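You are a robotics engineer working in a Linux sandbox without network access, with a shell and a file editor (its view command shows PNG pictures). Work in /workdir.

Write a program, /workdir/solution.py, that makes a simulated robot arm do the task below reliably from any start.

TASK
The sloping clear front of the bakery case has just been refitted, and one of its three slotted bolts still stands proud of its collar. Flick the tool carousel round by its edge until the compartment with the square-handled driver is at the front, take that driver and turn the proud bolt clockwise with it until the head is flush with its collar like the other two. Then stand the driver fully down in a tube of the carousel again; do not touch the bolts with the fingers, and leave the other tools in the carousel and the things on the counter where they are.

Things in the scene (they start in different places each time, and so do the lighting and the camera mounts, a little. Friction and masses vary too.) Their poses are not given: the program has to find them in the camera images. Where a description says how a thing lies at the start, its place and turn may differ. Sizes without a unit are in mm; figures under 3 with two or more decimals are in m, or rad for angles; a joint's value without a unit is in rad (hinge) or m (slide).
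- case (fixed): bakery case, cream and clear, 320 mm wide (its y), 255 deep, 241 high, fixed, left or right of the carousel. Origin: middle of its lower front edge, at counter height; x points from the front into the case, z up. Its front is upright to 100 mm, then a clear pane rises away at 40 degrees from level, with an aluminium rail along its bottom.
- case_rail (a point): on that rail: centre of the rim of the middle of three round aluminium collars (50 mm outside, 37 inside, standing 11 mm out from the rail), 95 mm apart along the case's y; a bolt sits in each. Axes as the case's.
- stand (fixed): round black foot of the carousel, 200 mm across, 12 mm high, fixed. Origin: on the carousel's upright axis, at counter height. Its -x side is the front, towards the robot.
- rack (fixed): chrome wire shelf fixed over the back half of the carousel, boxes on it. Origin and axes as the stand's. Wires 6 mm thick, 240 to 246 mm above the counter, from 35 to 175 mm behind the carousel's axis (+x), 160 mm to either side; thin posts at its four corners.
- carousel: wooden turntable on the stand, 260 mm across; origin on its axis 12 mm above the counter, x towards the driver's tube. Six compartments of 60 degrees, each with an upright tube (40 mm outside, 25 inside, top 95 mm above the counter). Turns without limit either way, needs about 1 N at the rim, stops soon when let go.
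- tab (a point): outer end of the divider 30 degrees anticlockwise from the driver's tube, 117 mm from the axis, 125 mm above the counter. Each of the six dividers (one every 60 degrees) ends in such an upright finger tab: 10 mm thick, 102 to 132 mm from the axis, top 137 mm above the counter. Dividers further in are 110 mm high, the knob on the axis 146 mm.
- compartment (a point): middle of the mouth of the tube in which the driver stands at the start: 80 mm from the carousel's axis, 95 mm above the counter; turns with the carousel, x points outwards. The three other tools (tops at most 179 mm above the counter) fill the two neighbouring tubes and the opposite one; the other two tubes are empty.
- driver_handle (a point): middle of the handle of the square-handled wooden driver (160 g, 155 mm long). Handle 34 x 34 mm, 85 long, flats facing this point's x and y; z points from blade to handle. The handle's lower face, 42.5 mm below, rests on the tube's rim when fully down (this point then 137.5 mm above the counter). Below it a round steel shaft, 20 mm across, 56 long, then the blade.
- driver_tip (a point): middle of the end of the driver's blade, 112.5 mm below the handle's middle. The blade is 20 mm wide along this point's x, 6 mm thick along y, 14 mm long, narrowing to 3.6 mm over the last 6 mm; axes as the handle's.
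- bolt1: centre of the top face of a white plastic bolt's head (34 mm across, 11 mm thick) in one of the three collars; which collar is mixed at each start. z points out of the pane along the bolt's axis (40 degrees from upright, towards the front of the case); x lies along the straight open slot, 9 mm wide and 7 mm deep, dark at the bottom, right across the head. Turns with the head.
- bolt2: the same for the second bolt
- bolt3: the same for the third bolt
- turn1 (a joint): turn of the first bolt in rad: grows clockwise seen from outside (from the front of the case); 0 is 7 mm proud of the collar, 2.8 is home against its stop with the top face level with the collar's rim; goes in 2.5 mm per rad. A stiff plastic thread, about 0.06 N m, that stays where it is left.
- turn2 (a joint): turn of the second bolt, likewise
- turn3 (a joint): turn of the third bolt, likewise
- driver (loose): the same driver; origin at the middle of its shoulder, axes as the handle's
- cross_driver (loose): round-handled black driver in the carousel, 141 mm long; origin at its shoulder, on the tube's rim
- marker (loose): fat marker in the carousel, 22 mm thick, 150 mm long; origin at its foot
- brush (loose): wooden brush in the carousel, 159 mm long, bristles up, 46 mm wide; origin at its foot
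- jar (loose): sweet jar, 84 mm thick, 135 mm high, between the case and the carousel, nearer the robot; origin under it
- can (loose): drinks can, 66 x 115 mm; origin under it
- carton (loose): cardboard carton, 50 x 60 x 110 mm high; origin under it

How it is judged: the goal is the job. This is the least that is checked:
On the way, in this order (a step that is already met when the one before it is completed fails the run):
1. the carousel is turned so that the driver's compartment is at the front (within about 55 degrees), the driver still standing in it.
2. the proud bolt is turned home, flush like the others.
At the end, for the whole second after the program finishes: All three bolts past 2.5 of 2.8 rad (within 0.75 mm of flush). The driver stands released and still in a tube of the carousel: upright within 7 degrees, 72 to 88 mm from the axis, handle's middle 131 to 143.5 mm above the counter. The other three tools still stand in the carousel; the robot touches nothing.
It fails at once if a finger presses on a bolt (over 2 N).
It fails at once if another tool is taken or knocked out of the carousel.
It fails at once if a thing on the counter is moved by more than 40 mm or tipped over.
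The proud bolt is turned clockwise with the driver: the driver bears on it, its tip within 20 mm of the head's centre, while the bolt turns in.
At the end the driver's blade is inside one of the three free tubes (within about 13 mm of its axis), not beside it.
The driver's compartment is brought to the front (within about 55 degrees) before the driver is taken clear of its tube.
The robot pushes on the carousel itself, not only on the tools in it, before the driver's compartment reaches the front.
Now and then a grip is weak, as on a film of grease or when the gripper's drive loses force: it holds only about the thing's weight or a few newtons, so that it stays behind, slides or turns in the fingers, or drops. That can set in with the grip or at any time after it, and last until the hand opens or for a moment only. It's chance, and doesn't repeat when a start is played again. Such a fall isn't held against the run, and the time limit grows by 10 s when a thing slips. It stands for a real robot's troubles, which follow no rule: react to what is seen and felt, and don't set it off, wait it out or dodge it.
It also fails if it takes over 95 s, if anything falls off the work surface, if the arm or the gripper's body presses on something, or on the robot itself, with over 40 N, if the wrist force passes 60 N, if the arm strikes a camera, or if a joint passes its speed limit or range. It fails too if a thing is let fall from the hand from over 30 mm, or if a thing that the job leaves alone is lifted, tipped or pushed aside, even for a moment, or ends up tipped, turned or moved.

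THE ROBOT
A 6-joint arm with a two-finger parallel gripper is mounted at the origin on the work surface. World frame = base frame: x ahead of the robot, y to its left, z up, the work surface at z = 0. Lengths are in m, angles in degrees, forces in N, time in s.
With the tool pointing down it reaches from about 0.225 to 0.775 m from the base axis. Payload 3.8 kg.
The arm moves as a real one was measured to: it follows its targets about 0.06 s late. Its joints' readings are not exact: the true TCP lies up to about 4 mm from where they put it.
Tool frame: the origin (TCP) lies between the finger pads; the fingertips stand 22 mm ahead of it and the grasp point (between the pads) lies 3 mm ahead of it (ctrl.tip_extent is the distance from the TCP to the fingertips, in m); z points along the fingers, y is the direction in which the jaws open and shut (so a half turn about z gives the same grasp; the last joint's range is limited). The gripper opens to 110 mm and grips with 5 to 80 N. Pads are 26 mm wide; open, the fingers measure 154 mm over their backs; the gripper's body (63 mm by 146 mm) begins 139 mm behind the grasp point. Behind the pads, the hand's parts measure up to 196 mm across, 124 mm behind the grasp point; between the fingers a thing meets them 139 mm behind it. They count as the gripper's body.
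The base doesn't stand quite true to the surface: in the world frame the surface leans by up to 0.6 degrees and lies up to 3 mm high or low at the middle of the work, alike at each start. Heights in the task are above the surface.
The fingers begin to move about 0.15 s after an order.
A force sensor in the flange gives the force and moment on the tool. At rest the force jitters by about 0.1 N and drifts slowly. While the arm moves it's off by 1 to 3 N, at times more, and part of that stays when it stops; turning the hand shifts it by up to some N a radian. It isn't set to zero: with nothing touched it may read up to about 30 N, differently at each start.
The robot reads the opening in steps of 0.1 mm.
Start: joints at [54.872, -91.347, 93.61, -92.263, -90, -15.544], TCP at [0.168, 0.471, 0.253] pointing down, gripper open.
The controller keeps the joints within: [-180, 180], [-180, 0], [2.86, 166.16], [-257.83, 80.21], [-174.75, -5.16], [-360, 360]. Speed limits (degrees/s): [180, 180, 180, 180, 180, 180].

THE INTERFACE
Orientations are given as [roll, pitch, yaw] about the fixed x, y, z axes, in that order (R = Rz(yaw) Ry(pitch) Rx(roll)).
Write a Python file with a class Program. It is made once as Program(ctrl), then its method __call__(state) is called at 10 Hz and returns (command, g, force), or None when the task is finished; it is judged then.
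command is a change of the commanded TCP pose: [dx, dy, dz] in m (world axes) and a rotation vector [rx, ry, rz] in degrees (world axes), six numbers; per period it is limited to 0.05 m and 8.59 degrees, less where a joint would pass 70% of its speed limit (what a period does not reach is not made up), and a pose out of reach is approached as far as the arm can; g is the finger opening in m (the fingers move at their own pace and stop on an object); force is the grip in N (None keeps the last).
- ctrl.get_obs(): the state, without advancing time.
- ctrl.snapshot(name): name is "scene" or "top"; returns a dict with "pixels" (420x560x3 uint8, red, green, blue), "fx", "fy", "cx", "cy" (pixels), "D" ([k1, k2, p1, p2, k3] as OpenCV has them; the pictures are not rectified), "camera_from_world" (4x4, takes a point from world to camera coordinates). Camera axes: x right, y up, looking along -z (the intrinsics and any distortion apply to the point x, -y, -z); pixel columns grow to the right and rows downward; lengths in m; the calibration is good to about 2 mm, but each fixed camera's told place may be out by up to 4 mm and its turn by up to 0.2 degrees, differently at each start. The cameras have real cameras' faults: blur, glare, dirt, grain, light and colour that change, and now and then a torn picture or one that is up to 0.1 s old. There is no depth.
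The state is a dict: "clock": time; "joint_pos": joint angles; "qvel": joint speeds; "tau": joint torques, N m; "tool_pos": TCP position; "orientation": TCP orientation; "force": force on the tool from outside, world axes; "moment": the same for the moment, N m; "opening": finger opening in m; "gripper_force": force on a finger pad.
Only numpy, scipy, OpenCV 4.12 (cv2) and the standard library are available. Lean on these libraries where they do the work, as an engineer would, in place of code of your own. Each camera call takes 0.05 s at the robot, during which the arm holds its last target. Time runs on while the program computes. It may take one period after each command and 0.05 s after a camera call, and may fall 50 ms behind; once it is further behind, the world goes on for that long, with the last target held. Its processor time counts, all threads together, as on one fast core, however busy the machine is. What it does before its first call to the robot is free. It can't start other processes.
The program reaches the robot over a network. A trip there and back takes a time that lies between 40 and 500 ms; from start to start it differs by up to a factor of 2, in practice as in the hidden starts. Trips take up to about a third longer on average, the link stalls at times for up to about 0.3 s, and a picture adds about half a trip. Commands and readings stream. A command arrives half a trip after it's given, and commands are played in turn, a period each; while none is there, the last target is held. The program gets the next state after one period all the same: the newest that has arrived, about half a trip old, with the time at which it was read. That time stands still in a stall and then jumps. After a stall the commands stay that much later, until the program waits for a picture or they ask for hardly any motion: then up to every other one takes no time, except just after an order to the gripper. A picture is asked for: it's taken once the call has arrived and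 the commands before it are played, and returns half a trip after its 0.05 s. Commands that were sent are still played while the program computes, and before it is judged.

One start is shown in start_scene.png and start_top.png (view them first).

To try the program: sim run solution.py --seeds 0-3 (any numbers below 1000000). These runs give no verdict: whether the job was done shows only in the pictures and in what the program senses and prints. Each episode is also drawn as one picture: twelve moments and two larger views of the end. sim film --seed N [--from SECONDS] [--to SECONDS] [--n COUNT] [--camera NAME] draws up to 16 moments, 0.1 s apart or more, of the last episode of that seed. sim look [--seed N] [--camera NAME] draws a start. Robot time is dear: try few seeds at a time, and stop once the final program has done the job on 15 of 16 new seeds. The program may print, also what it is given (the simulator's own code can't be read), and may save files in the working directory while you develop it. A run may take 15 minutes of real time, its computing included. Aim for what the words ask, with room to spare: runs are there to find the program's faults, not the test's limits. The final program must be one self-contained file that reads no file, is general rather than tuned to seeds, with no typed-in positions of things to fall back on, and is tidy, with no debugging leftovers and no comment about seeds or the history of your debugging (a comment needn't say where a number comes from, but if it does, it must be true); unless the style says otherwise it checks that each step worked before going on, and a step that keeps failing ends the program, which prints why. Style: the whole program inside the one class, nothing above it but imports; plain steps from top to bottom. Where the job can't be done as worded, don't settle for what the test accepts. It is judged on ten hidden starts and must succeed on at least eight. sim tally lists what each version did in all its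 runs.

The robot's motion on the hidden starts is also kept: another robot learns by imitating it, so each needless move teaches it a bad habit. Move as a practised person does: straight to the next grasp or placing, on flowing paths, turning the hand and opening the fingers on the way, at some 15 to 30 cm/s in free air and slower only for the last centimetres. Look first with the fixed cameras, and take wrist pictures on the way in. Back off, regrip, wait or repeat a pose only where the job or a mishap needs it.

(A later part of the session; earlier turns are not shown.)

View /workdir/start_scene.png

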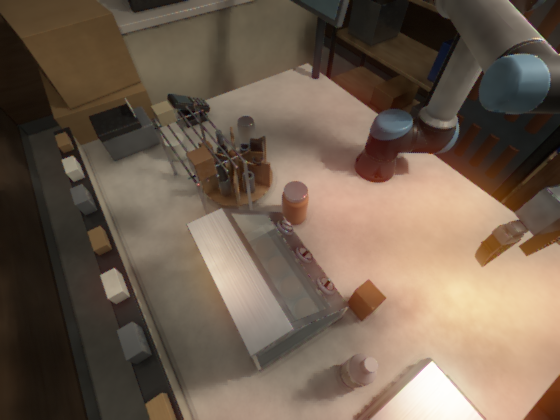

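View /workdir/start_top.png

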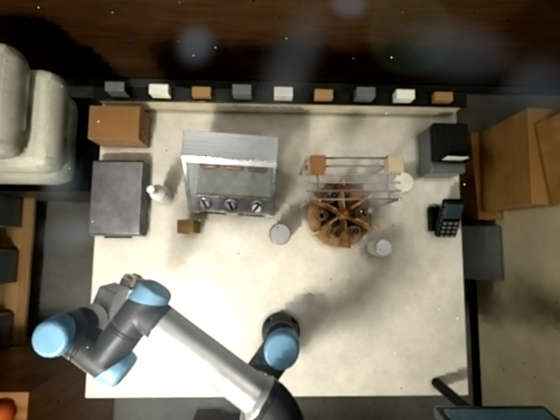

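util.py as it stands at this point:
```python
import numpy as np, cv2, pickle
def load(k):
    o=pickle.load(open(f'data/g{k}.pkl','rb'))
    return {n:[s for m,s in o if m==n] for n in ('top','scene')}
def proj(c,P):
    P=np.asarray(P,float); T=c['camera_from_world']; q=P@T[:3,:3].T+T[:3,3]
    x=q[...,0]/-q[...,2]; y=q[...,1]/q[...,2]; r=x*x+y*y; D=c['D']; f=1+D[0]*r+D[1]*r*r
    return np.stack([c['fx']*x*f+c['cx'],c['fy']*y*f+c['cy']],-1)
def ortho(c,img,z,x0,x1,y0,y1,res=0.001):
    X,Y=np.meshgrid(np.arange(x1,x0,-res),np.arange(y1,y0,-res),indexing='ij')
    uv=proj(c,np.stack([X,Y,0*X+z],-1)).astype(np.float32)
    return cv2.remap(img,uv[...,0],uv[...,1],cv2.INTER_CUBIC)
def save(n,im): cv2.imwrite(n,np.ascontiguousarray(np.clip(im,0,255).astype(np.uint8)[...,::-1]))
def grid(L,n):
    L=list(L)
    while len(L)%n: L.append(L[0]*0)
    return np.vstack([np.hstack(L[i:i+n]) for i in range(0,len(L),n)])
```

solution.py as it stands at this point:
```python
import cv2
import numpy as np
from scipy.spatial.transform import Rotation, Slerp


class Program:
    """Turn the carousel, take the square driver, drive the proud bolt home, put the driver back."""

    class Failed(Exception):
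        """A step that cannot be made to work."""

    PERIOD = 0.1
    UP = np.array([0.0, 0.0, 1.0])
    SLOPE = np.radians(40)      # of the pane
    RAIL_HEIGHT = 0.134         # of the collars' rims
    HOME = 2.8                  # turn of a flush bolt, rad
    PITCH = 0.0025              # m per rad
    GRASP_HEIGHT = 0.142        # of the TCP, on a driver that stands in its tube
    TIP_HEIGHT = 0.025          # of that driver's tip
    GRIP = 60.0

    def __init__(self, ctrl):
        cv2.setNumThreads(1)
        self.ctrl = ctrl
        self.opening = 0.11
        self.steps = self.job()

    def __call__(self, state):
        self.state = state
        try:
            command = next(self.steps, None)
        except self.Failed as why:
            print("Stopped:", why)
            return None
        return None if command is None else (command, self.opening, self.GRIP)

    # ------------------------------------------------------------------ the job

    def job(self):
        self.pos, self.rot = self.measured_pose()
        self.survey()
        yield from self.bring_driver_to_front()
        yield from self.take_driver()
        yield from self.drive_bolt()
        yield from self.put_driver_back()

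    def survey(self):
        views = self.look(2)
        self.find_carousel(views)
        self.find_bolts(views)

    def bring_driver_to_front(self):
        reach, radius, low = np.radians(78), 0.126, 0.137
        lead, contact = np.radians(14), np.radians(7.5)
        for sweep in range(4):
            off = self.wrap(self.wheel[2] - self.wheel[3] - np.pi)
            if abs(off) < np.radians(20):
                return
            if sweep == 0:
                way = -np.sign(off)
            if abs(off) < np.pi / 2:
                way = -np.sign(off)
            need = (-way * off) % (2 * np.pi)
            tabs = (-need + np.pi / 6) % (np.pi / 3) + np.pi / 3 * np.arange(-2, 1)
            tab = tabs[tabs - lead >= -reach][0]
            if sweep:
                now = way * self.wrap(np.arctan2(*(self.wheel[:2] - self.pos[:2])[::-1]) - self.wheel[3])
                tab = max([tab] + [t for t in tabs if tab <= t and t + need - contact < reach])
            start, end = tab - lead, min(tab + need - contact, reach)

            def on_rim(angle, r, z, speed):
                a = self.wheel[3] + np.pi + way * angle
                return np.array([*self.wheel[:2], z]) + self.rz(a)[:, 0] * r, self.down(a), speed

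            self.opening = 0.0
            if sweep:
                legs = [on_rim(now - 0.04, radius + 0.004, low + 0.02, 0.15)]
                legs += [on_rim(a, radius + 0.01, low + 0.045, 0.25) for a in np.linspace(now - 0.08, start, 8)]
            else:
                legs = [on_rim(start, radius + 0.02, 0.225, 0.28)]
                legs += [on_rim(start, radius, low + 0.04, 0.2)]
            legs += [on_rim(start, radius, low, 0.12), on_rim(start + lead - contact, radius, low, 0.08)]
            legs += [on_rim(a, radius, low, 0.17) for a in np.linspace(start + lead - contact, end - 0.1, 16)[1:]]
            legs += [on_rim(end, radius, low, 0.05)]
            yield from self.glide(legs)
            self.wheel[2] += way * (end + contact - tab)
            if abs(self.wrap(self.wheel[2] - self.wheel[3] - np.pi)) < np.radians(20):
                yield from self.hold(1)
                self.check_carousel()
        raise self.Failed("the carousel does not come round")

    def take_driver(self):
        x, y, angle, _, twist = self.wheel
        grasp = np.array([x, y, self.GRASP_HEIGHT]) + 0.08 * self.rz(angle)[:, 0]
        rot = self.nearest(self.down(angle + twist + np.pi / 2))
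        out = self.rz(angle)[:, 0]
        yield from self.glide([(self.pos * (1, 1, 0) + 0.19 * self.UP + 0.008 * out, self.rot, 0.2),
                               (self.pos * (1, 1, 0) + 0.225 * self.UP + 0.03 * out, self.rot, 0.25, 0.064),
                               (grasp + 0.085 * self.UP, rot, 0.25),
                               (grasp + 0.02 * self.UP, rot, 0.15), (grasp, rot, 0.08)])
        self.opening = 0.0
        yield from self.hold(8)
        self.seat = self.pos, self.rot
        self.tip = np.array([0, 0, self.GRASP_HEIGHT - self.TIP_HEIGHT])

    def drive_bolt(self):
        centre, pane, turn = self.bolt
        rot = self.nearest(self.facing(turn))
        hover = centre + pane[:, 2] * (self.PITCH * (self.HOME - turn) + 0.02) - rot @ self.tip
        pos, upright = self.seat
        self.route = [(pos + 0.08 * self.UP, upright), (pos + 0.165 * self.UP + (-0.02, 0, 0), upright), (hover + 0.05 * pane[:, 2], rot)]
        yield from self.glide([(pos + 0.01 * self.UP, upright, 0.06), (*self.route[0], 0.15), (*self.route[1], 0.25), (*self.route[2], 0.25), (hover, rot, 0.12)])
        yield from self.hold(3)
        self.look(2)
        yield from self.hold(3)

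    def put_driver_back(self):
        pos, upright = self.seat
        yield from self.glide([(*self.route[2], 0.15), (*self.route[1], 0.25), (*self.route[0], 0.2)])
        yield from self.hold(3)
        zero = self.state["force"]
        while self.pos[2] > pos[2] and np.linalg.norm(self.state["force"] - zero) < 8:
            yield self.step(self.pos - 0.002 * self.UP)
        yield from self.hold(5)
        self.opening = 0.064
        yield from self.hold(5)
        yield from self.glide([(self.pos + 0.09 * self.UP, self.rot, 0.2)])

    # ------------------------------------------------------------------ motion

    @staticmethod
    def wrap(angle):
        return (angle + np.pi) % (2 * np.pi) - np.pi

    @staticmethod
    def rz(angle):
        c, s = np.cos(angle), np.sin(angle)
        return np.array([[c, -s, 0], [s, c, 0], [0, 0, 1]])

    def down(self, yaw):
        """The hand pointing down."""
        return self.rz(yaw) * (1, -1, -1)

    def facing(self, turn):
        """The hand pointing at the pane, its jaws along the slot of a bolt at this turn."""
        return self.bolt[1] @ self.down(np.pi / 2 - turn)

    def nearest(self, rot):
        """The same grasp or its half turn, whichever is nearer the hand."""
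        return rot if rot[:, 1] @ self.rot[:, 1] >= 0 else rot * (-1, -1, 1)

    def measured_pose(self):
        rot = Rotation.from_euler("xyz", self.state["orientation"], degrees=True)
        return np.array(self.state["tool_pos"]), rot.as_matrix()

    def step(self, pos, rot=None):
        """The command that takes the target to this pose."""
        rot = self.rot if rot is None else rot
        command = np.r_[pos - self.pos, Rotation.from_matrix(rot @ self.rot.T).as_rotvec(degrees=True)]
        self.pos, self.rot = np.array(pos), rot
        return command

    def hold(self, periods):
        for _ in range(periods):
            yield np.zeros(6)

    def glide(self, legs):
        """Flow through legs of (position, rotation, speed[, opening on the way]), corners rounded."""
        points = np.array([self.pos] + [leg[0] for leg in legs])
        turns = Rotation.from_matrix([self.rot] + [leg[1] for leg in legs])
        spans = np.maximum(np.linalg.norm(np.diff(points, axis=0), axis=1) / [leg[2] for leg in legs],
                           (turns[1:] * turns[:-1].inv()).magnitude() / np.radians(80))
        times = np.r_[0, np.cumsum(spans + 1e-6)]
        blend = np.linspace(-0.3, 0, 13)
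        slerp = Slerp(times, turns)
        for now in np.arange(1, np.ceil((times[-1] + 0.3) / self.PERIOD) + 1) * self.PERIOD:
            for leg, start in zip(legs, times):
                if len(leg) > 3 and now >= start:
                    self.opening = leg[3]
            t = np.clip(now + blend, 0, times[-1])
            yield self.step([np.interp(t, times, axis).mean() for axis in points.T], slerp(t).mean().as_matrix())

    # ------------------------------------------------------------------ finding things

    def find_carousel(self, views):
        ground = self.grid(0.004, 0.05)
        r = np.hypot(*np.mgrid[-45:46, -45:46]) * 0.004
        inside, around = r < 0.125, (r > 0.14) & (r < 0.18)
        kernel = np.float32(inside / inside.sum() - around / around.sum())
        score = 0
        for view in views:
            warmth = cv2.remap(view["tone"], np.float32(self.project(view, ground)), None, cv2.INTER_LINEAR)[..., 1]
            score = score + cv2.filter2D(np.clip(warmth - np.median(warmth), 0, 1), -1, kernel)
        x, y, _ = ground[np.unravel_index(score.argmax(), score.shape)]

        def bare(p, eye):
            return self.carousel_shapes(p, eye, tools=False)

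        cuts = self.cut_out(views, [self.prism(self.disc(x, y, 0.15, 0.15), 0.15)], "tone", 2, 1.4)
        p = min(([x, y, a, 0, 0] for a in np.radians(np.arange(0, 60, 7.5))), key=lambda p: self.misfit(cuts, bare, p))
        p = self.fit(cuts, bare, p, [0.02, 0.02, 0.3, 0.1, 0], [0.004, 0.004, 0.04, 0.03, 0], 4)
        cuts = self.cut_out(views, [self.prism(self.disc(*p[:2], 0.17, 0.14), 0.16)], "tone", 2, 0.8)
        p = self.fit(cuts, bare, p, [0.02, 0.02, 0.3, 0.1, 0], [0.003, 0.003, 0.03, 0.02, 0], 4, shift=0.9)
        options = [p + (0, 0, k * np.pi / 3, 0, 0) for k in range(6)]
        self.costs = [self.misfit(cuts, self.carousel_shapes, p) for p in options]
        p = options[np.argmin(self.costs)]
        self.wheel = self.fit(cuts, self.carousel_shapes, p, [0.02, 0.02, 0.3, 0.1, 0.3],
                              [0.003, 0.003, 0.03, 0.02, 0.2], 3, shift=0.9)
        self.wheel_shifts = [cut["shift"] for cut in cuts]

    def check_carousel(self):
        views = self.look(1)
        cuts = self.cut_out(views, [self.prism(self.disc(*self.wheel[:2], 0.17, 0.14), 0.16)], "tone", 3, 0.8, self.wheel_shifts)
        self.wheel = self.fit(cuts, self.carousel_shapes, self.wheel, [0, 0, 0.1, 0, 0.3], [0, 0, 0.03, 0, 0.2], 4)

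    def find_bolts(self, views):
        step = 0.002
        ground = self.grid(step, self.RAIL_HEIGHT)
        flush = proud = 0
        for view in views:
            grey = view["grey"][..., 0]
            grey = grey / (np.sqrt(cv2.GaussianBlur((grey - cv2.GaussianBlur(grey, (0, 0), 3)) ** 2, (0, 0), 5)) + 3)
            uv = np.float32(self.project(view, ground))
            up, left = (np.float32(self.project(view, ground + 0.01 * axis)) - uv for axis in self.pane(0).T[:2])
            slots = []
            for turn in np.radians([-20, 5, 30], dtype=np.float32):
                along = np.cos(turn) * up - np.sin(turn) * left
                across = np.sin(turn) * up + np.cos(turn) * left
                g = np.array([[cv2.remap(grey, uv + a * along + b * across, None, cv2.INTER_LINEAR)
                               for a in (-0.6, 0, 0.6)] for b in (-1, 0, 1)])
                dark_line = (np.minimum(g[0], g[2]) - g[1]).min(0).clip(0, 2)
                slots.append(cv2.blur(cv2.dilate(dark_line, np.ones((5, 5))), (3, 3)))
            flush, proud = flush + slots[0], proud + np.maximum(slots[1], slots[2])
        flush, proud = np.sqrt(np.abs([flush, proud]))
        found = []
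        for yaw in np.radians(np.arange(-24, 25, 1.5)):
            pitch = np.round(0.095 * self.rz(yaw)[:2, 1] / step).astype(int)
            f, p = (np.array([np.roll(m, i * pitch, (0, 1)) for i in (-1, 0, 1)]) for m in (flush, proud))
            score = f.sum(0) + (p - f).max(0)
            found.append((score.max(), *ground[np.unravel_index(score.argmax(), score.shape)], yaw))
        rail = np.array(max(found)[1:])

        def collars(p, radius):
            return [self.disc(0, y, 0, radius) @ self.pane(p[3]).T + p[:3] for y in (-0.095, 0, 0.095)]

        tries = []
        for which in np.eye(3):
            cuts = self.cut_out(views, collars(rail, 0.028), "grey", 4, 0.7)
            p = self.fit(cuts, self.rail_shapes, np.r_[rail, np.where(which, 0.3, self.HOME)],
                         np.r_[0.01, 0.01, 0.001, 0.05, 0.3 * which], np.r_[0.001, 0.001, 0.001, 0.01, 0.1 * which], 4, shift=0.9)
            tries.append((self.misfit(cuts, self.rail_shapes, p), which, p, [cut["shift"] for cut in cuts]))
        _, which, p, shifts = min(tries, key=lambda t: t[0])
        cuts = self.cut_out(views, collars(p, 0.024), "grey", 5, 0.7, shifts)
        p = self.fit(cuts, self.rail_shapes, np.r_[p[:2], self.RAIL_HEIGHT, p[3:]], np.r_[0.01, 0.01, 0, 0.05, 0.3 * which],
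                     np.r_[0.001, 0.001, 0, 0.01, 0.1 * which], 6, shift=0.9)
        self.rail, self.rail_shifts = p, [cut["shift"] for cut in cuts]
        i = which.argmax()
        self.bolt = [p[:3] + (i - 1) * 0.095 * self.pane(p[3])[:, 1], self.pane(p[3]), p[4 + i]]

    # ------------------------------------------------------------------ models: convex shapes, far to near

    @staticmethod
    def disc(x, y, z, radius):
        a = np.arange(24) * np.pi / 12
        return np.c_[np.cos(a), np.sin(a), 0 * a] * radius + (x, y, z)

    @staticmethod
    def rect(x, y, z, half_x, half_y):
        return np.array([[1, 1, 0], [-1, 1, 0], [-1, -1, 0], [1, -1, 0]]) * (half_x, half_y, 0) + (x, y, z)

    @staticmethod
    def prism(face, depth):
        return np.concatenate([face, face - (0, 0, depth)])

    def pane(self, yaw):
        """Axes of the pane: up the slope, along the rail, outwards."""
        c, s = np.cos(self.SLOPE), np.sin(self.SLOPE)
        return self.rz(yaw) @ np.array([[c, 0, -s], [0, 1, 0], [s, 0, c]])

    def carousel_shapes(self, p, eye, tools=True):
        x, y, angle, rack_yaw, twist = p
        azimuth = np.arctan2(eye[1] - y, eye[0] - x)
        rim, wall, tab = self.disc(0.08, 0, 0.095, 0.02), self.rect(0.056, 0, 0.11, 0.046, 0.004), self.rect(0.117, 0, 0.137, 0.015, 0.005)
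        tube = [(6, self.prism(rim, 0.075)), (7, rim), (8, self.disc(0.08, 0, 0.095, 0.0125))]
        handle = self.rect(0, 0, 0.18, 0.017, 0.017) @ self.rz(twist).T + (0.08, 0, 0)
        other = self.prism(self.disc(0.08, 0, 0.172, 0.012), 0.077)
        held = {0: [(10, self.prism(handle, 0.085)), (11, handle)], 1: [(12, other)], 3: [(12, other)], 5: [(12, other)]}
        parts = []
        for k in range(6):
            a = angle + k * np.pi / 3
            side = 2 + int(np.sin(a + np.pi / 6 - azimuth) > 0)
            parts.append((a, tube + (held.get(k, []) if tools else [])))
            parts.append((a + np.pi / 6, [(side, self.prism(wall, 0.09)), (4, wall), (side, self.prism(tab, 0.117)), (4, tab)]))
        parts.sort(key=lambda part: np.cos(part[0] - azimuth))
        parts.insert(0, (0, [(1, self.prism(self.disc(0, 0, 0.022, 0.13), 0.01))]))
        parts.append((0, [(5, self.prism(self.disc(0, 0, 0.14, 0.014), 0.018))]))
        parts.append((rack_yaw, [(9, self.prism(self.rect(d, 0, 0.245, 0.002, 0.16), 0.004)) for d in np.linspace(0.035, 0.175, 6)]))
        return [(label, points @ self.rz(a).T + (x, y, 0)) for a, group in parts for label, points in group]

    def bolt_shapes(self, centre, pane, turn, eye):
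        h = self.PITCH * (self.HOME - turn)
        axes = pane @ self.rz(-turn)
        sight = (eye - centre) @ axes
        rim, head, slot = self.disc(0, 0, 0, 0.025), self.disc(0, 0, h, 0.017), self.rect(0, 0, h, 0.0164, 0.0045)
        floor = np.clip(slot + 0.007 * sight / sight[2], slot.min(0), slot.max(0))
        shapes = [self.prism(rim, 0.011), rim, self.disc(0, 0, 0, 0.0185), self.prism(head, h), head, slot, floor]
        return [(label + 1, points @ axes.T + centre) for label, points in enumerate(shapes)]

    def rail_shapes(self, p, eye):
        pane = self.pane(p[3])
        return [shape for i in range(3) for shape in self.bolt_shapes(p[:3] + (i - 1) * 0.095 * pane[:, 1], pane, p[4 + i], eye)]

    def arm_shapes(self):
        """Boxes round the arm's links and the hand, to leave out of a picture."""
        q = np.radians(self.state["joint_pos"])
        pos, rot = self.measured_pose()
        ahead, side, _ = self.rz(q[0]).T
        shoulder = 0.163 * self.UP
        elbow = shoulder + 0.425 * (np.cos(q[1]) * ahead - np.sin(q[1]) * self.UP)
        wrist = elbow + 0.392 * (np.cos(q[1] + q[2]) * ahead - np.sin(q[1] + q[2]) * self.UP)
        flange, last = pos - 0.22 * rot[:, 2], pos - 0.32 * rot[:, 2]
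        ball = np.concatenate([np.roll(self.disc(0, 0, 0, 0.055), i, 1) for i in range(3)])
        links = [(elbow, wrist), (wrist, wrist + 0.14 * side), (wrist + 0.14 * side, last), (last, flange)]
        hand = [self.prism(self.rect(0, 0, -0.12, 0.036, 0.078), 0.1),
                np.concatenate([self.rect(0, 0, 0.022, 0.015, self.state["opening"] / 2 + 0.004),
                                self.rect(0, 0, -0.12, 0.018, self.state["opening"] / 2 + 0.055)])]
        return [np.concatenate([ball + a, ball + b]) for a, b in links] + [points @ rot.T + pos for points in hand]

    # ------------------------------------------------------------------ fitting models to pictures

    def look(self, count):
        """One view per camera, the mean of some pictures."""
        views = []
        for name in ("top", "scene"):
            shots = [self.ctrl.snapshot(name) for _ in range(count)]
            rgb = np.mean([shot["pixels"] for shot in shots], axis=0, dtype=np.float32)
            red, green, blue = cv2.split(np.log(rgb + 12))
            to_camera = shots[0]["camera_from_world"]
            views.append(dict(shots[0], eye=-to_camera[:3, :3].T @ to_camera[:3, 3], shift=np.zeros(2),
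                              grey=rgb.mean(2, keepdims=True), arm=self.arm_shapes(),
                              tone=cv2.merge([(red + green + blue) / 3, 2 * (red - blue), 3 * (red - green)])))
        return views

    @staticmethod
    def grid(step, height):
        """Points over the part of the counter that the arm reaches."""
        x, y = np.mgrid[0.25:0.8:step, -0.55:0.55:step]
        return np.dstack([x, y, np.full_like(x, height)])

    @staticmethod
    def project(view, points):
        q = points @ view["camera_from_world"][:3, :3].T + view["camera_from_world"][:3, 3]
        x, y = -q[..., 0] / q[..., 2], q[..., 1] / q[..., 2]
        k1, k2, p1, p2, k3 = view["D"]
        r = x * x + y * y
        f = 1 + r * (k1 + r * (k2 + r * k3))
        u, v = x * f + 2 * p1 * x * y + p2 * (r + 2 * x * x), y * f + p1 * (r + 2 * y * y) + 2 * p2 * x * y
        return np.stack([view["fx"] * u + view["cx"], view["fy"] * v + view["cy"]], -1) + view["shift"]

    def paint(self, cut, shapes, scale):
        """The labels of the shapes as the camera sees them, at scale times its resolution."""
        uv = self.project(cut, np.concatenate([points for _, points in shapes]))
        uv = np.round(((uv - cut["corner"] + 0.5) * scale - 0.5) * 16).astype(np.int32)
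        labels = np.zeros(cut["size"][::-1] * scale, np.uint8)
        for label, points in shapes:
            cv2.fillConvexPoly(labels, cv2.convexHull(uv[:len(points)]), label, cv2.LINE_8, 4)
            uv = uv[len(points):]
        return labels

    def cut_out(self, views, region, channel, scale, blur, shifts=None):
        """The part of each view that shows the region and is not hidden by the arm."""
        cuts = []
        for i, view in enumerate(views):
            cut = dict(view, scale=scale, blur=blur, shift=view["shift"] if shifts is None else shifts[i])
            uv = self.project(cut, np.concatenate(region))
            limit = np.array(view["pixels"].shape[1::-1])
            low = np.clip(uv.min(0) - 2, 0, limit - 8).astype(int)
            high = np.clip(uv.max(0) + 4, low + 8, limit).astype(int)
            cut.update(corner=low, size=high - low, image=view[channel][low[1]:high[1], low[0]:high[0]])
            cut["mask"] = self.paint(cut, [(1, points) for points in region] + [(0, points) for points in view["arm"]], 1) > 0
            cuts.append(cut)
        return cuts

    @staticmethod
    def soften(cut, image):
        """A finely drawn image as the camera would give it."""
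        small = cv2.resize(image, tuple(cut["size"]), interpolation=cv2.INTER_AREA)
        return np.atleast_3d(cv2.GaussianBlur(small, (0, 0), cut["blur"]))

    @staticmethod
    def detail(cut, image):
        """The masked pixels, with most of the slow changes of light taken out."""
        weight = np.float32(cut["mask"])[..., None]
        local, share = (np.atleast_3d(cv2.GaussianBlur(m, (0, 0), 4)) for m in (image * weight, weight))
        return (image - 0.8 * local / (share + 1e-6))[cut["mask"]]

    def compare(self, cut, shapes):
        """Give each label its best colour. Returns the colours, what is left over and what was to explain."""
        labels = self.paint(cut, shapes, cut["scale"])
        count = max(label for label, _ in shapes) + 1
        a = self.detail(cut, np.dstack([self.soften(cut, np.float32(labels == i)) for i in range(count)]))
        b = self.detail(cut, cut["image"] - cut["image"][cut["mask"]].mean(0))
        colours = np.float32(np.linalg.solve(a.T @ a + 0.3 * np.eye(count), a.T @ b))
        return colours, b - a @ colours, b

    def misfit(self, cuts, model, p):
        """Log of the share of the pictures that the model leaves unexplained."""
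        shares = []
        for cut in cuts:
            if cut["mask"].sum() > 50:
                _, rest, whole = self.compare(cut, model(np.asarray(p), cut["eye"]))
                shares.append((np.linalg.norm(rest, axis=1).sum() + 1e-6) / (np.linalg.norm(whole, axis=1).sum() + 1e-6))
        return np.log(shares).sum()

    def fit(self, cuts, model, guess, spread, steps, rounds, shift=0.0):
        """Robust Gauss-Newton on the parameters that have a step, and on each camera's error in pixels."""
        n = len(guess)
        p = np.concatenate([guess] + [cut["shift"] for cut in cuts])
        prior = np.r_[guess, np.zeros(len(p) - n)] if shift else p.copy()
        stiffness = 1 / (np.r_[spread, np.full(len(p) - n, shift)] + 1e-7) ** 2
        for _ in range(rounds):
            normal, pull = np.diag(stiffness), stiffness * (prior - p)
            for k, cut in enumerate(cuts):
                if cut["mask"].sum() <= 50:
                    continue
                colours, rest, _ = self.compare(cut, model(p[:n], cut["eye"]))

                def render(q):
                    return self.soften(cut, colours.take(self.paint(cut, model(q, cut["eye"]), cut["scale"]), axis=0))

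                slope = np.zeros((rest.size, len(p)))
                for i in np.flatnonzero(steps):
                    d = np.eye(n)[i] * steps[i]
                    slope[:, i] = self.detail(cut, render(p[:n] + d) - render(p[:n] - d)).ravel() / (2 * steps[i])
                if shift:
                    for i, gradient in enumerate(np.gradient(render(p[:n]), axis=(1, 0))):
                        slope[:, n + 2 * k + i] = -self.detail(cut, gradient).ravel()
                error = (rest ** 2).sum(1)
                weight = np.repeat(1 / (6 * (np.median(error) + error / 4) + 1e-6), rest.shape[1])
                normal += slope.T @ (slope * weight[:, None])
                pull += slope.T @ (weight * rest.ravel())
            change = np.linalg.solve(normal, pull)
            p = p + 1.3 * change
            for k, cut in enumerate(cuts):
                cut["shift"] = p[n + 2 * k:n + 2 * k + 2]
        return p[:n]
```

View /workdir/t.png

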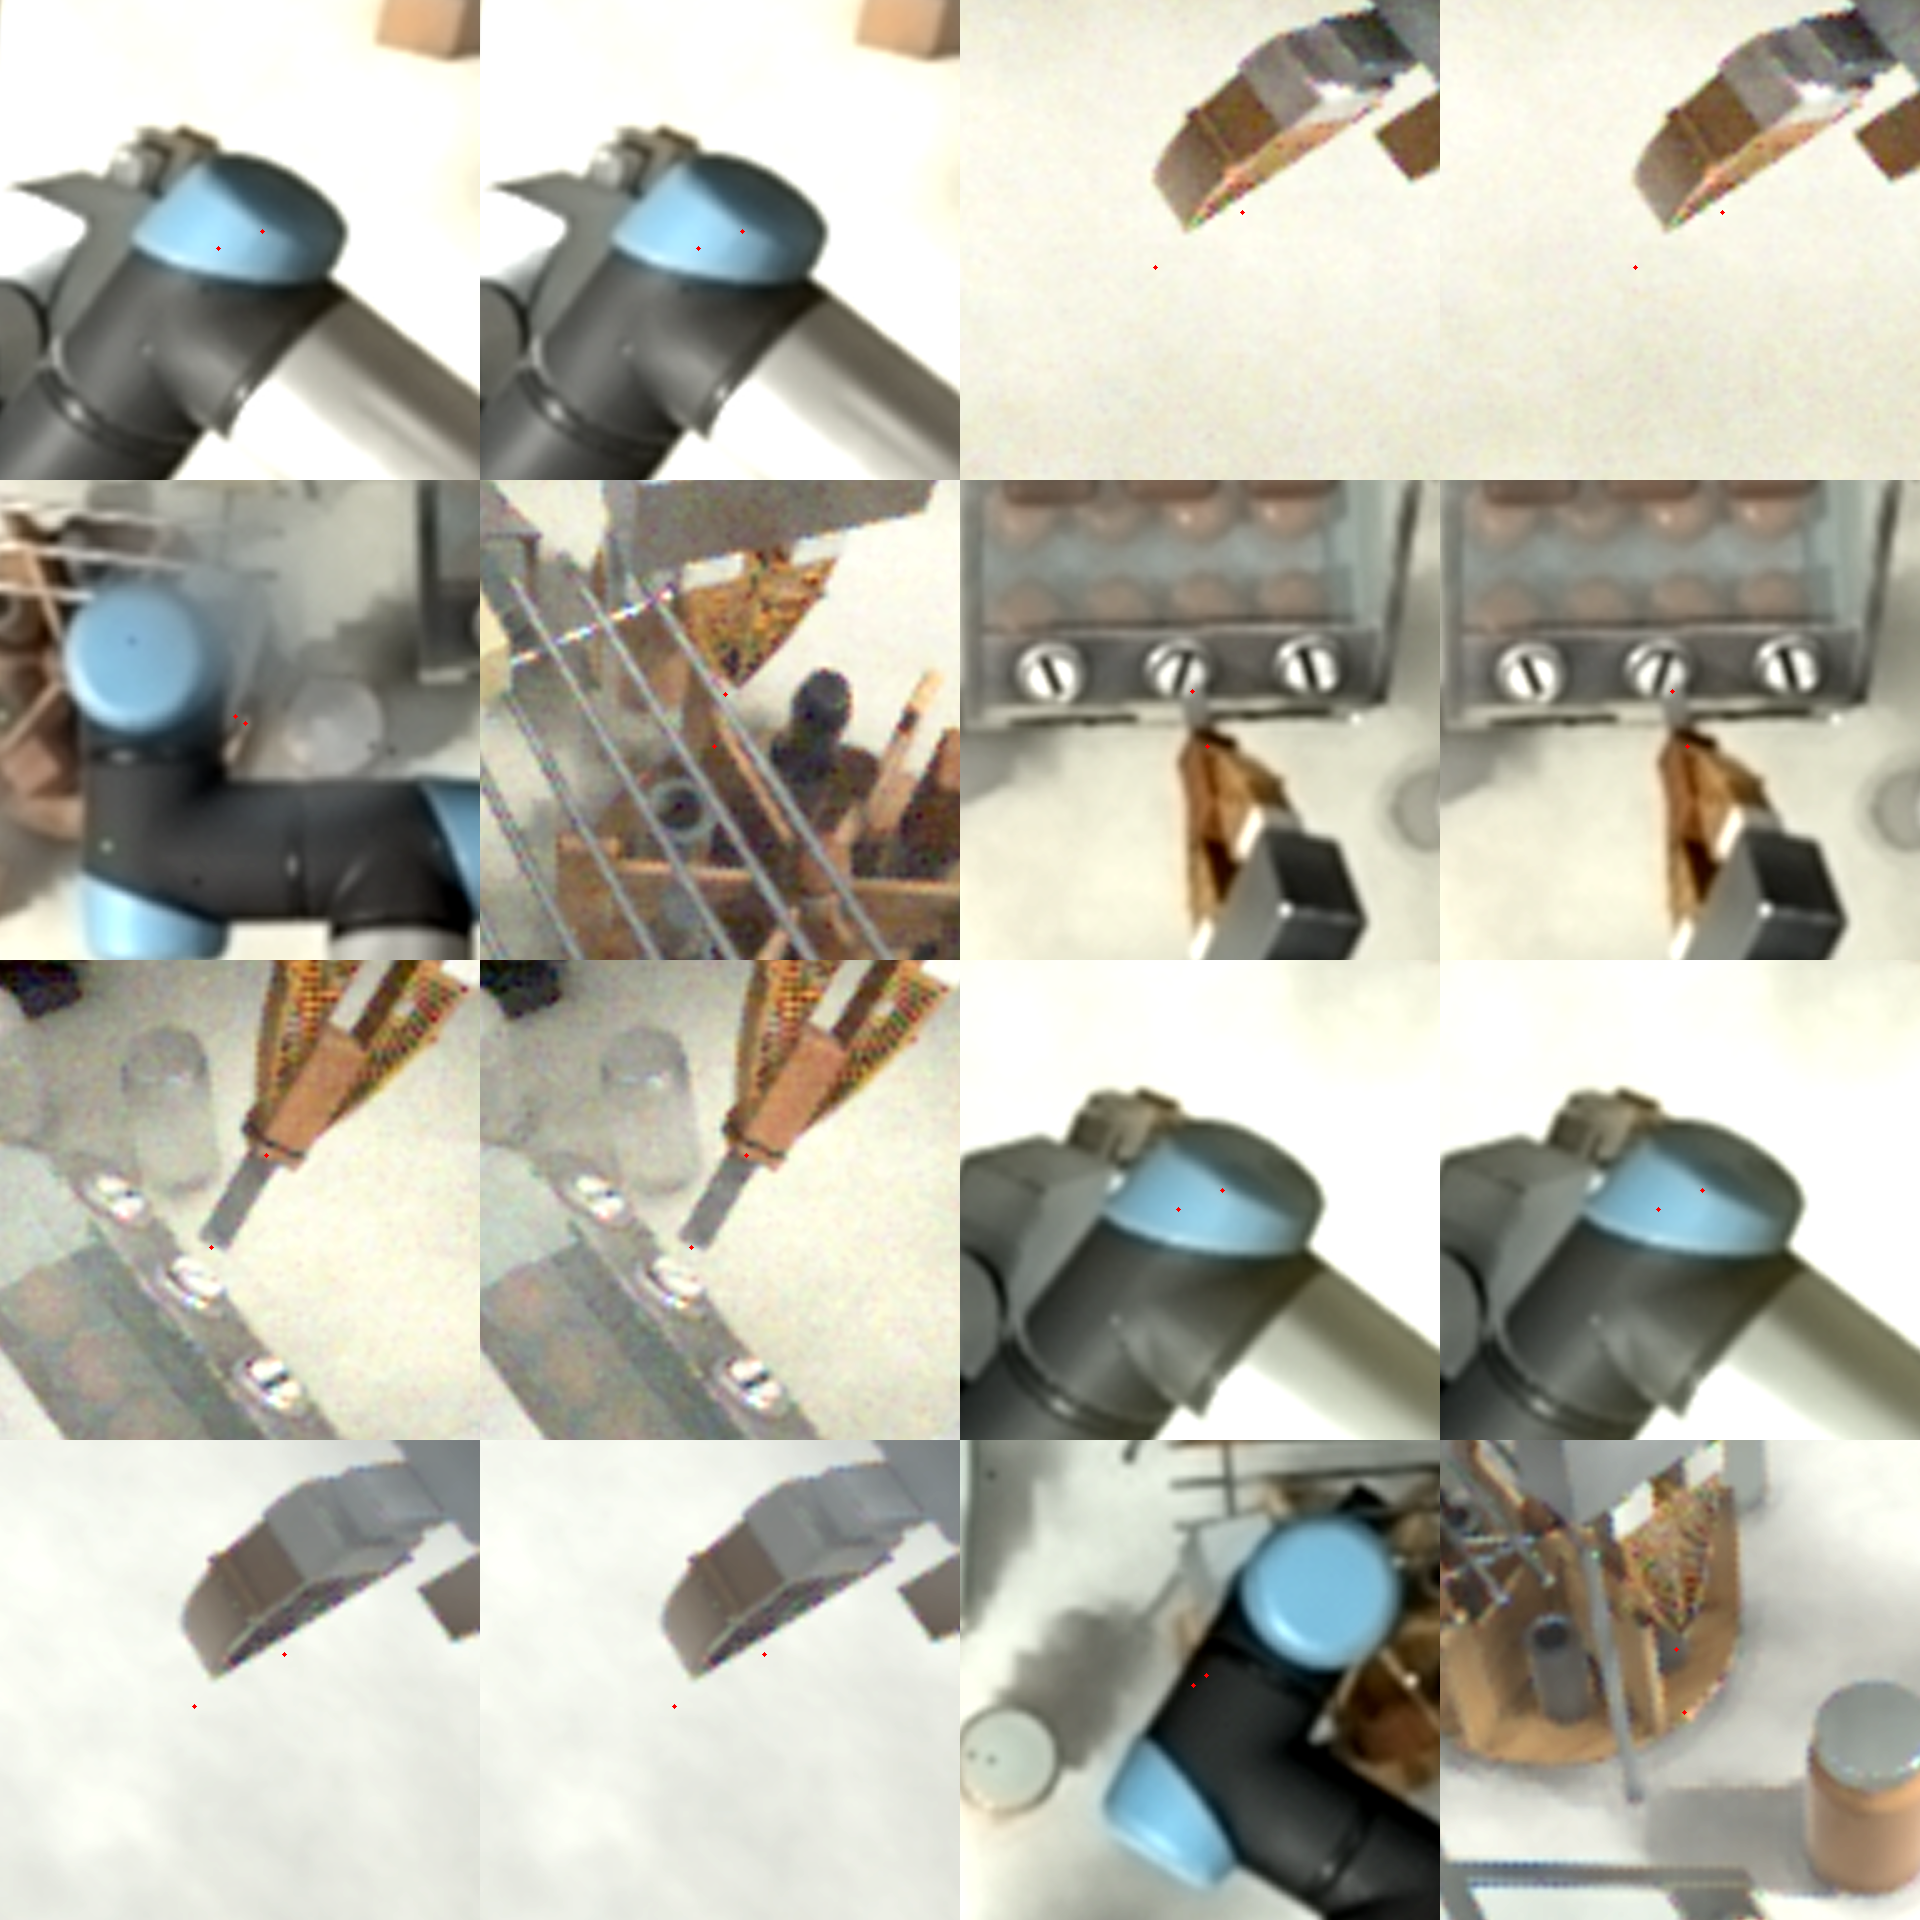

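```bash
cd /workdir; cat > replay.py <<'E'
import sys, importlib, time
from util import *
np.set_printoptions(suppress=True,linewidth=200,precision=4)
import solution
class Fake:
    tip_extent=.022
    def __init__(s,shots): s.shots=list(shots)
    def snapshot(s,n):
        for i,(m,o,_) in enumerate(s.shots):
            if m==n: s.last=getattr(s,'last',{}); s.last[n]=o; return s.shots.pop(i)[1]
        return s.last[n]
def overlay(P,cut,shapes,size=480):
    (u0,v0),(w,h)=cut['corner'],cut['size']
    im=cut['pixels'][v0:v0+h,u0:u0+w].astype(np.float32); im=im/np.percentile(im,99)*255
    im[~cut['mask']]*=.5
    sc=max(1,int(size/max(w,h))); im=cv2.resize(im,None,fx=sc,fy=sc,interpolation=cv2.INTER_CUBIC)
    lb=P.paint(cut,shapes,sc)
    e=(lb!=np.roll(lb,1,0))|(lb!=np.roll(lb,1,1)); im[e]=im[e]*.5+np.array([0,130,130])
    o=np.zeros((size,size,3)); o[:im.shape[0],:im.shape[1]]=im[:size,:size]; return o
def start(name):
    L=pickle.load(open(f'runs/{name}.pkl','rb'))
    P=solution.Program(Fake([s for s in L['shots'] if s[2]==0])); P.state=L['rows'][0]; P.pos,P.rot=P.measured_pose()
    f=P.fit
    def fit(cuts,model,*a,**k):
        r=f(cuts,model,*a,**k); P.lastfit=(cuts,model,r); return r
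    P.fit=fit
    return L,P
def at(L,P,i):
    P.ctrl=Fake([s for s in L['shots'] if s[2]==i]); P.state=L['rows'][i]; P.pos,P.rot=L['rows'][i-1]['pos'],L['rows'][i-1]['rot']
def shown(P,size=480):
    cuts,model,r=P.lastfit
    return [overlay(P,c,model(r,c['eye']),size) for c in cuts]
E
cat > r1.py <<'E'
from replay import *
out=[]
for n in sys.argv[1:]:
    L,P=start(n); v=P.look(2); P.find_carousel(v); out+=shown(P); w0=np.degrees(P.wheel[2:])
    for name,i,_,b in L['ev']:
        if name=='check_carousel':
            at(L,P,i); P.wheel[2]=b['wheel'][2]; P.check_carousel(); out+=shown(P); print(n,w0,np.degrees(b['wheel'][2]),np.degrees(P.wheel[2:])); break
save('t.png',grid(out[:16],4))
E
python3 r1.py s0 s1
```

View /workdir/t.png

```text
s0 [36.2848 -5.2993 -6.6392] 170.2007471516713 [172.9846  -5.2993 -33.9956]
s1 [323.9815   5.0417  13.8104] 189.54171708574736 [187.2051   5.0417  32.0121]
```

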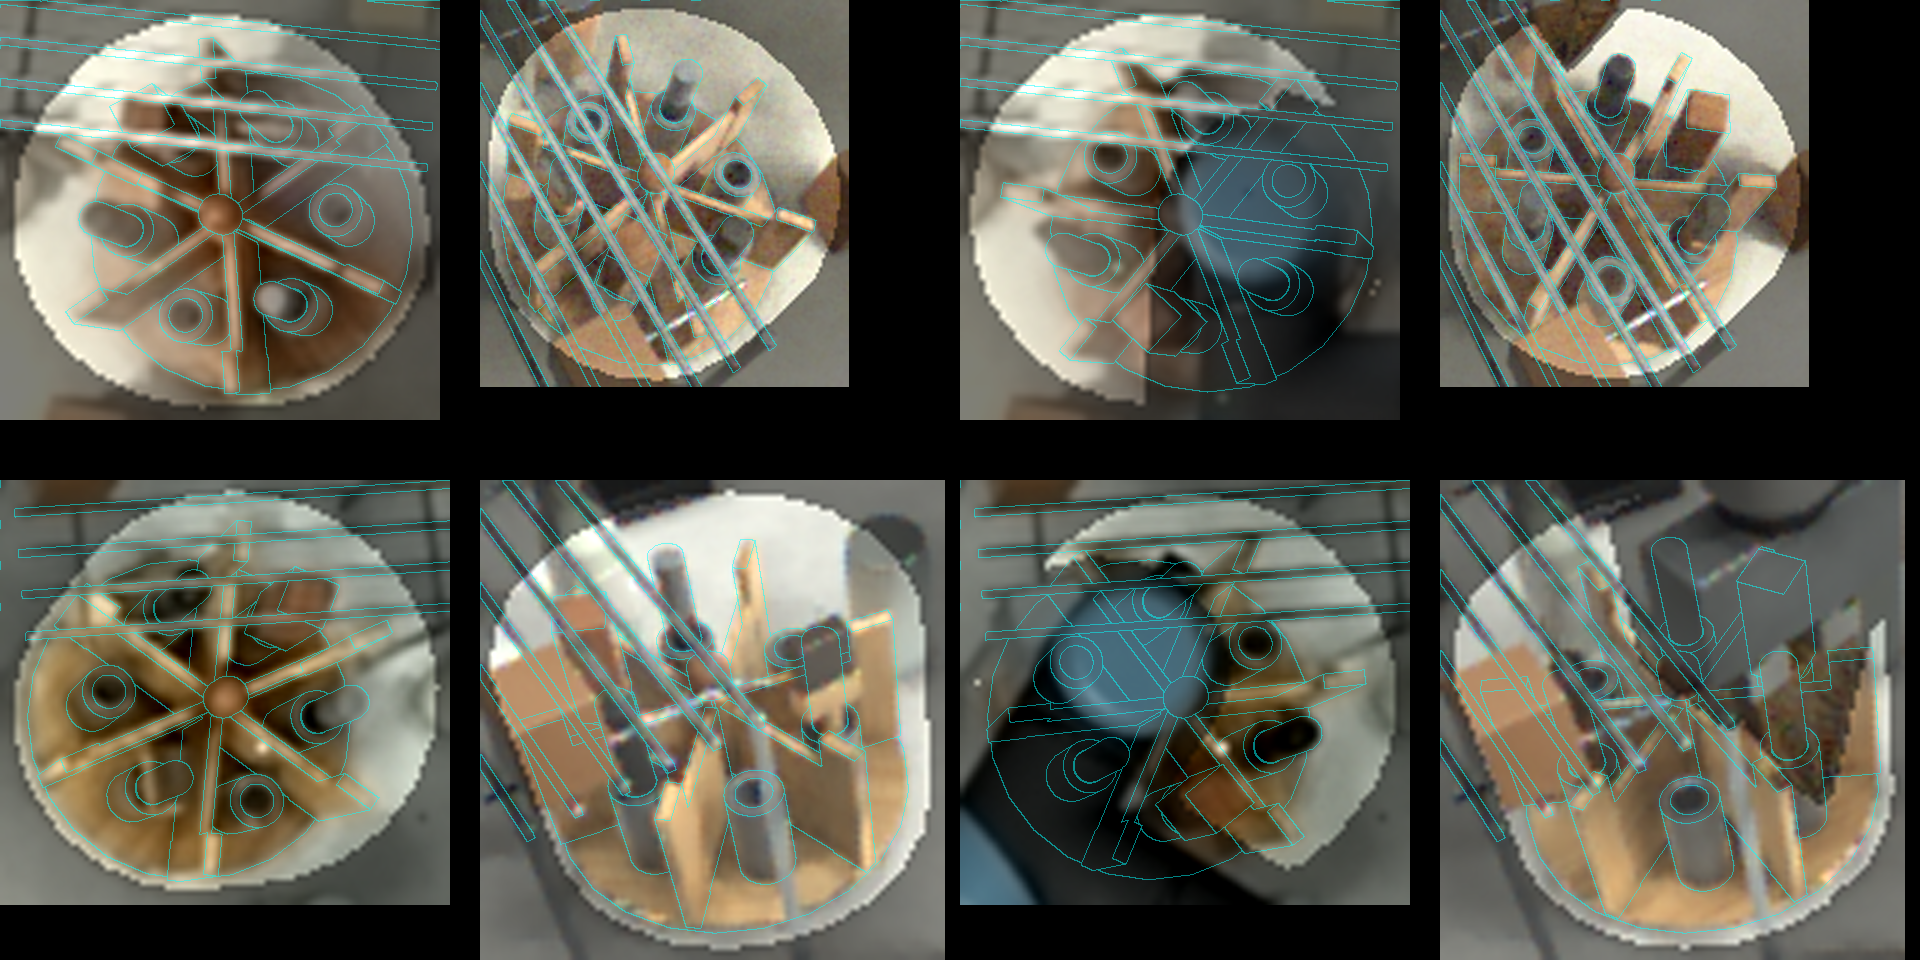

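```bash
cd /workdir; python3 - <<'E'
s=open('solution.py').read()
old="held = {0: [(10, self.prism(handle, 0.085)), (11, handle)], 1: [(12, other)], 3: [(12, other)], 5: [(12, other)]}"
new="""sides = [(10 + i % 2, self.prism(handle[[i - 1, i]], 0.085)) for i in range(4)
                 if np.cos(angle + twist + i * np.pi / 2 - azimuth) > 0]
        held = {0: [(10, self.prism(handle, 0.085)), *sides, (12, handle)], 1: [(13, other)], 3: [(13, other)], 5: [(13, other)]}"""
assert old in s
open('solution.py','w').write(s.replace(old,new))
E
cat > r2.py <<'E'
from replay import *
out=[]
A=np.radians(np.arange(-45,45,7.5))
def curve(P,v):
    w=P.wheel; c=w[:2]+.08*P.rz(w[2])[:2,0]
    cuts=P.cut_out(v,[P.prism(P.disc(*c,.185,.032),.08)],'tone',4,.8,P.wheel_shifts)
    C=np.array([[P.misfit([c],P.carousel_shapes,np.r_[w[:4],a]) for a in A] for c in cuts])
    a=A[C.sum(0).argmin()]
    out.extend(overlay(P,c,P.carousel_shapes(np.r_[w[:4],a],c['eye']),250) for c in cuts)
    print(np.degrees(a).round(),((C-C.min(1,keepdims=True))*100).round().astype(int).tolist())
for k in range(12):
    d=load(k); P=solution.Program(Fake([(n,o,0) for n in d for o in d[n]])); P.state=pickle.load(open('runs/s0.pkl','rb'))['rows'][0]
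    v=P.look(2); P.find_carousel(v); print(k,(np.array(P.costs)-min(P.costs)).round(3),end=' '); curve(P,v)
for n in ('s0','s1'):
    L,P=start(n); v=P.look(2); P.find_carousel(v)
    for name,i,_,b in L['ev']:
        if name=='check_carousel':
            at(L,P,i); P.wheel[2]=b['wheel'][2]; P.check_carousel(); at(L,P,i); curve(P,P.look(1))
save('t.png',grid(out,8))
E
python3 r2.py
```

View /workdir/t.png

```text
0 [0.    0.076 0.067 0.09  0.063 0.074] -38.0 [[3, 0, 3, 7, 8, 6, 7, 10, 19, 21, 17, 11], [0, 1, 3, 4, 6, 6, 6, 6, 6, 4, 3, 1]]
1 [0.102 0.063 0.083 0.079 0.111 0.   ] -45.0 [[0, 1, 5, 8, 8, 4, 2, 1, 1, 1, 0, 0], [0, 0, 0, 1, 1, 2, 2, 3, 3, 1, 2, 1]]
2 [0.    0.082 0.041 0.066 0.048 0.069] 7.0 [[7, 9, 8, 6, 5, 3, 0, 0, 1, 1, 2, 3], [4, 4, 5, 5, 5, 3, 2, 1, 0, 1, 2, 3]]
3 [0.132 0.074 0.139 0.068 0.098 0.   ] -45.0 [[0, 1, 4, 9, 14, 16, 15, 12, 8, 3, 1, 1], [1, 2, 2, 1, 0, 0, 3, 5, 12, 10, 7, 3]]
4 [0.    0.12  0.063 0.082 0.044 0.12 ] -7.0 [[28, 23, 14, 4, 0, 0, 6, 14, 22, 28, 31, 31], [3, 4, 4, 4, 3, 2, 1, 0, 1, 1, 1, 3]]
5 [0.098 0.069 0.105 0.051 0.074 0.   ] -7.0 [[3, 4, 3, 1, 0, 0, 1, 2, 3, 3, 3, 3], [5, 3, 2, 1, 0, 0, 0, 2, 4, 4, 5, 5]]
6 [0.054 0.039 0.072 0.039 0.049 0.   ] 15.0 [[1, 0, 0, 2, 4, 6, 6, 5, 5, 5, 3, 2], [12, 13, 14, 14, 13, 11, 7, 2, 0, 3, 6, 9]]
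7 [0.    0.162 0.105 0.163 0.049 0.139] -22.0 [[6, 4, 1, 1, 1, 0, 1, 3, 5, 8, 8, 8], [0, 1, 1, 1, 1, 2, 4, 5, 5, 3, 1, 0]]
8 [0.079 0.042 0.094 0.037 0.069 0.   ] 38.0 [[3, 7, 11, 13, 12, 11, 10, 8, 6, 3, 0, 0], [1, 3, 4, 5, 7, 7, 7, 6, 5, 3, 1, 0]]
9 [0.078 0.052 0.072 0.037 0.08  0.   ] 30.0 [[5, 5, 2, 0, 1, 2, 3, 2, 2, 1, 2, 3], [0, 1, 2, 2, 2, 2, 3, 4, 2, 1, 0, 0]]
10 [0.082 0.051 0.068 0.059 0.079 0.   ] -22.0 [[6, 5, 5, 2, 0, 1, 2, 3, 4, 4, 5, 5], [7, 3, 0, 1, 5, 8, 11, 13, 14, 14, 12, 10]]
11 [0.    0.054 0.045 0.061 0.025 0.06 ] -15.0 [[4, 2, 1, 0, 0, 3, 6, 8, 9, 7, 5, 5], [0, 2, 3, 3, 3, 2, 1, 1, 2, 2, 2, 1]]
38.0 [[2, 4, 4, 6, 8, 9, 10, 9, 5, 2, 0, 0], [4, 11, 17, 22, 25, 25, 24, 20, 14, 7, 2, 0]]
30.0 [[7, 8, 8, 8, 8, 8, 8, 7, 3, 1, 0, 4], [0, 0, 0, 0, 0, 0, 0, 0, 0, 0, 0, 0]]
```

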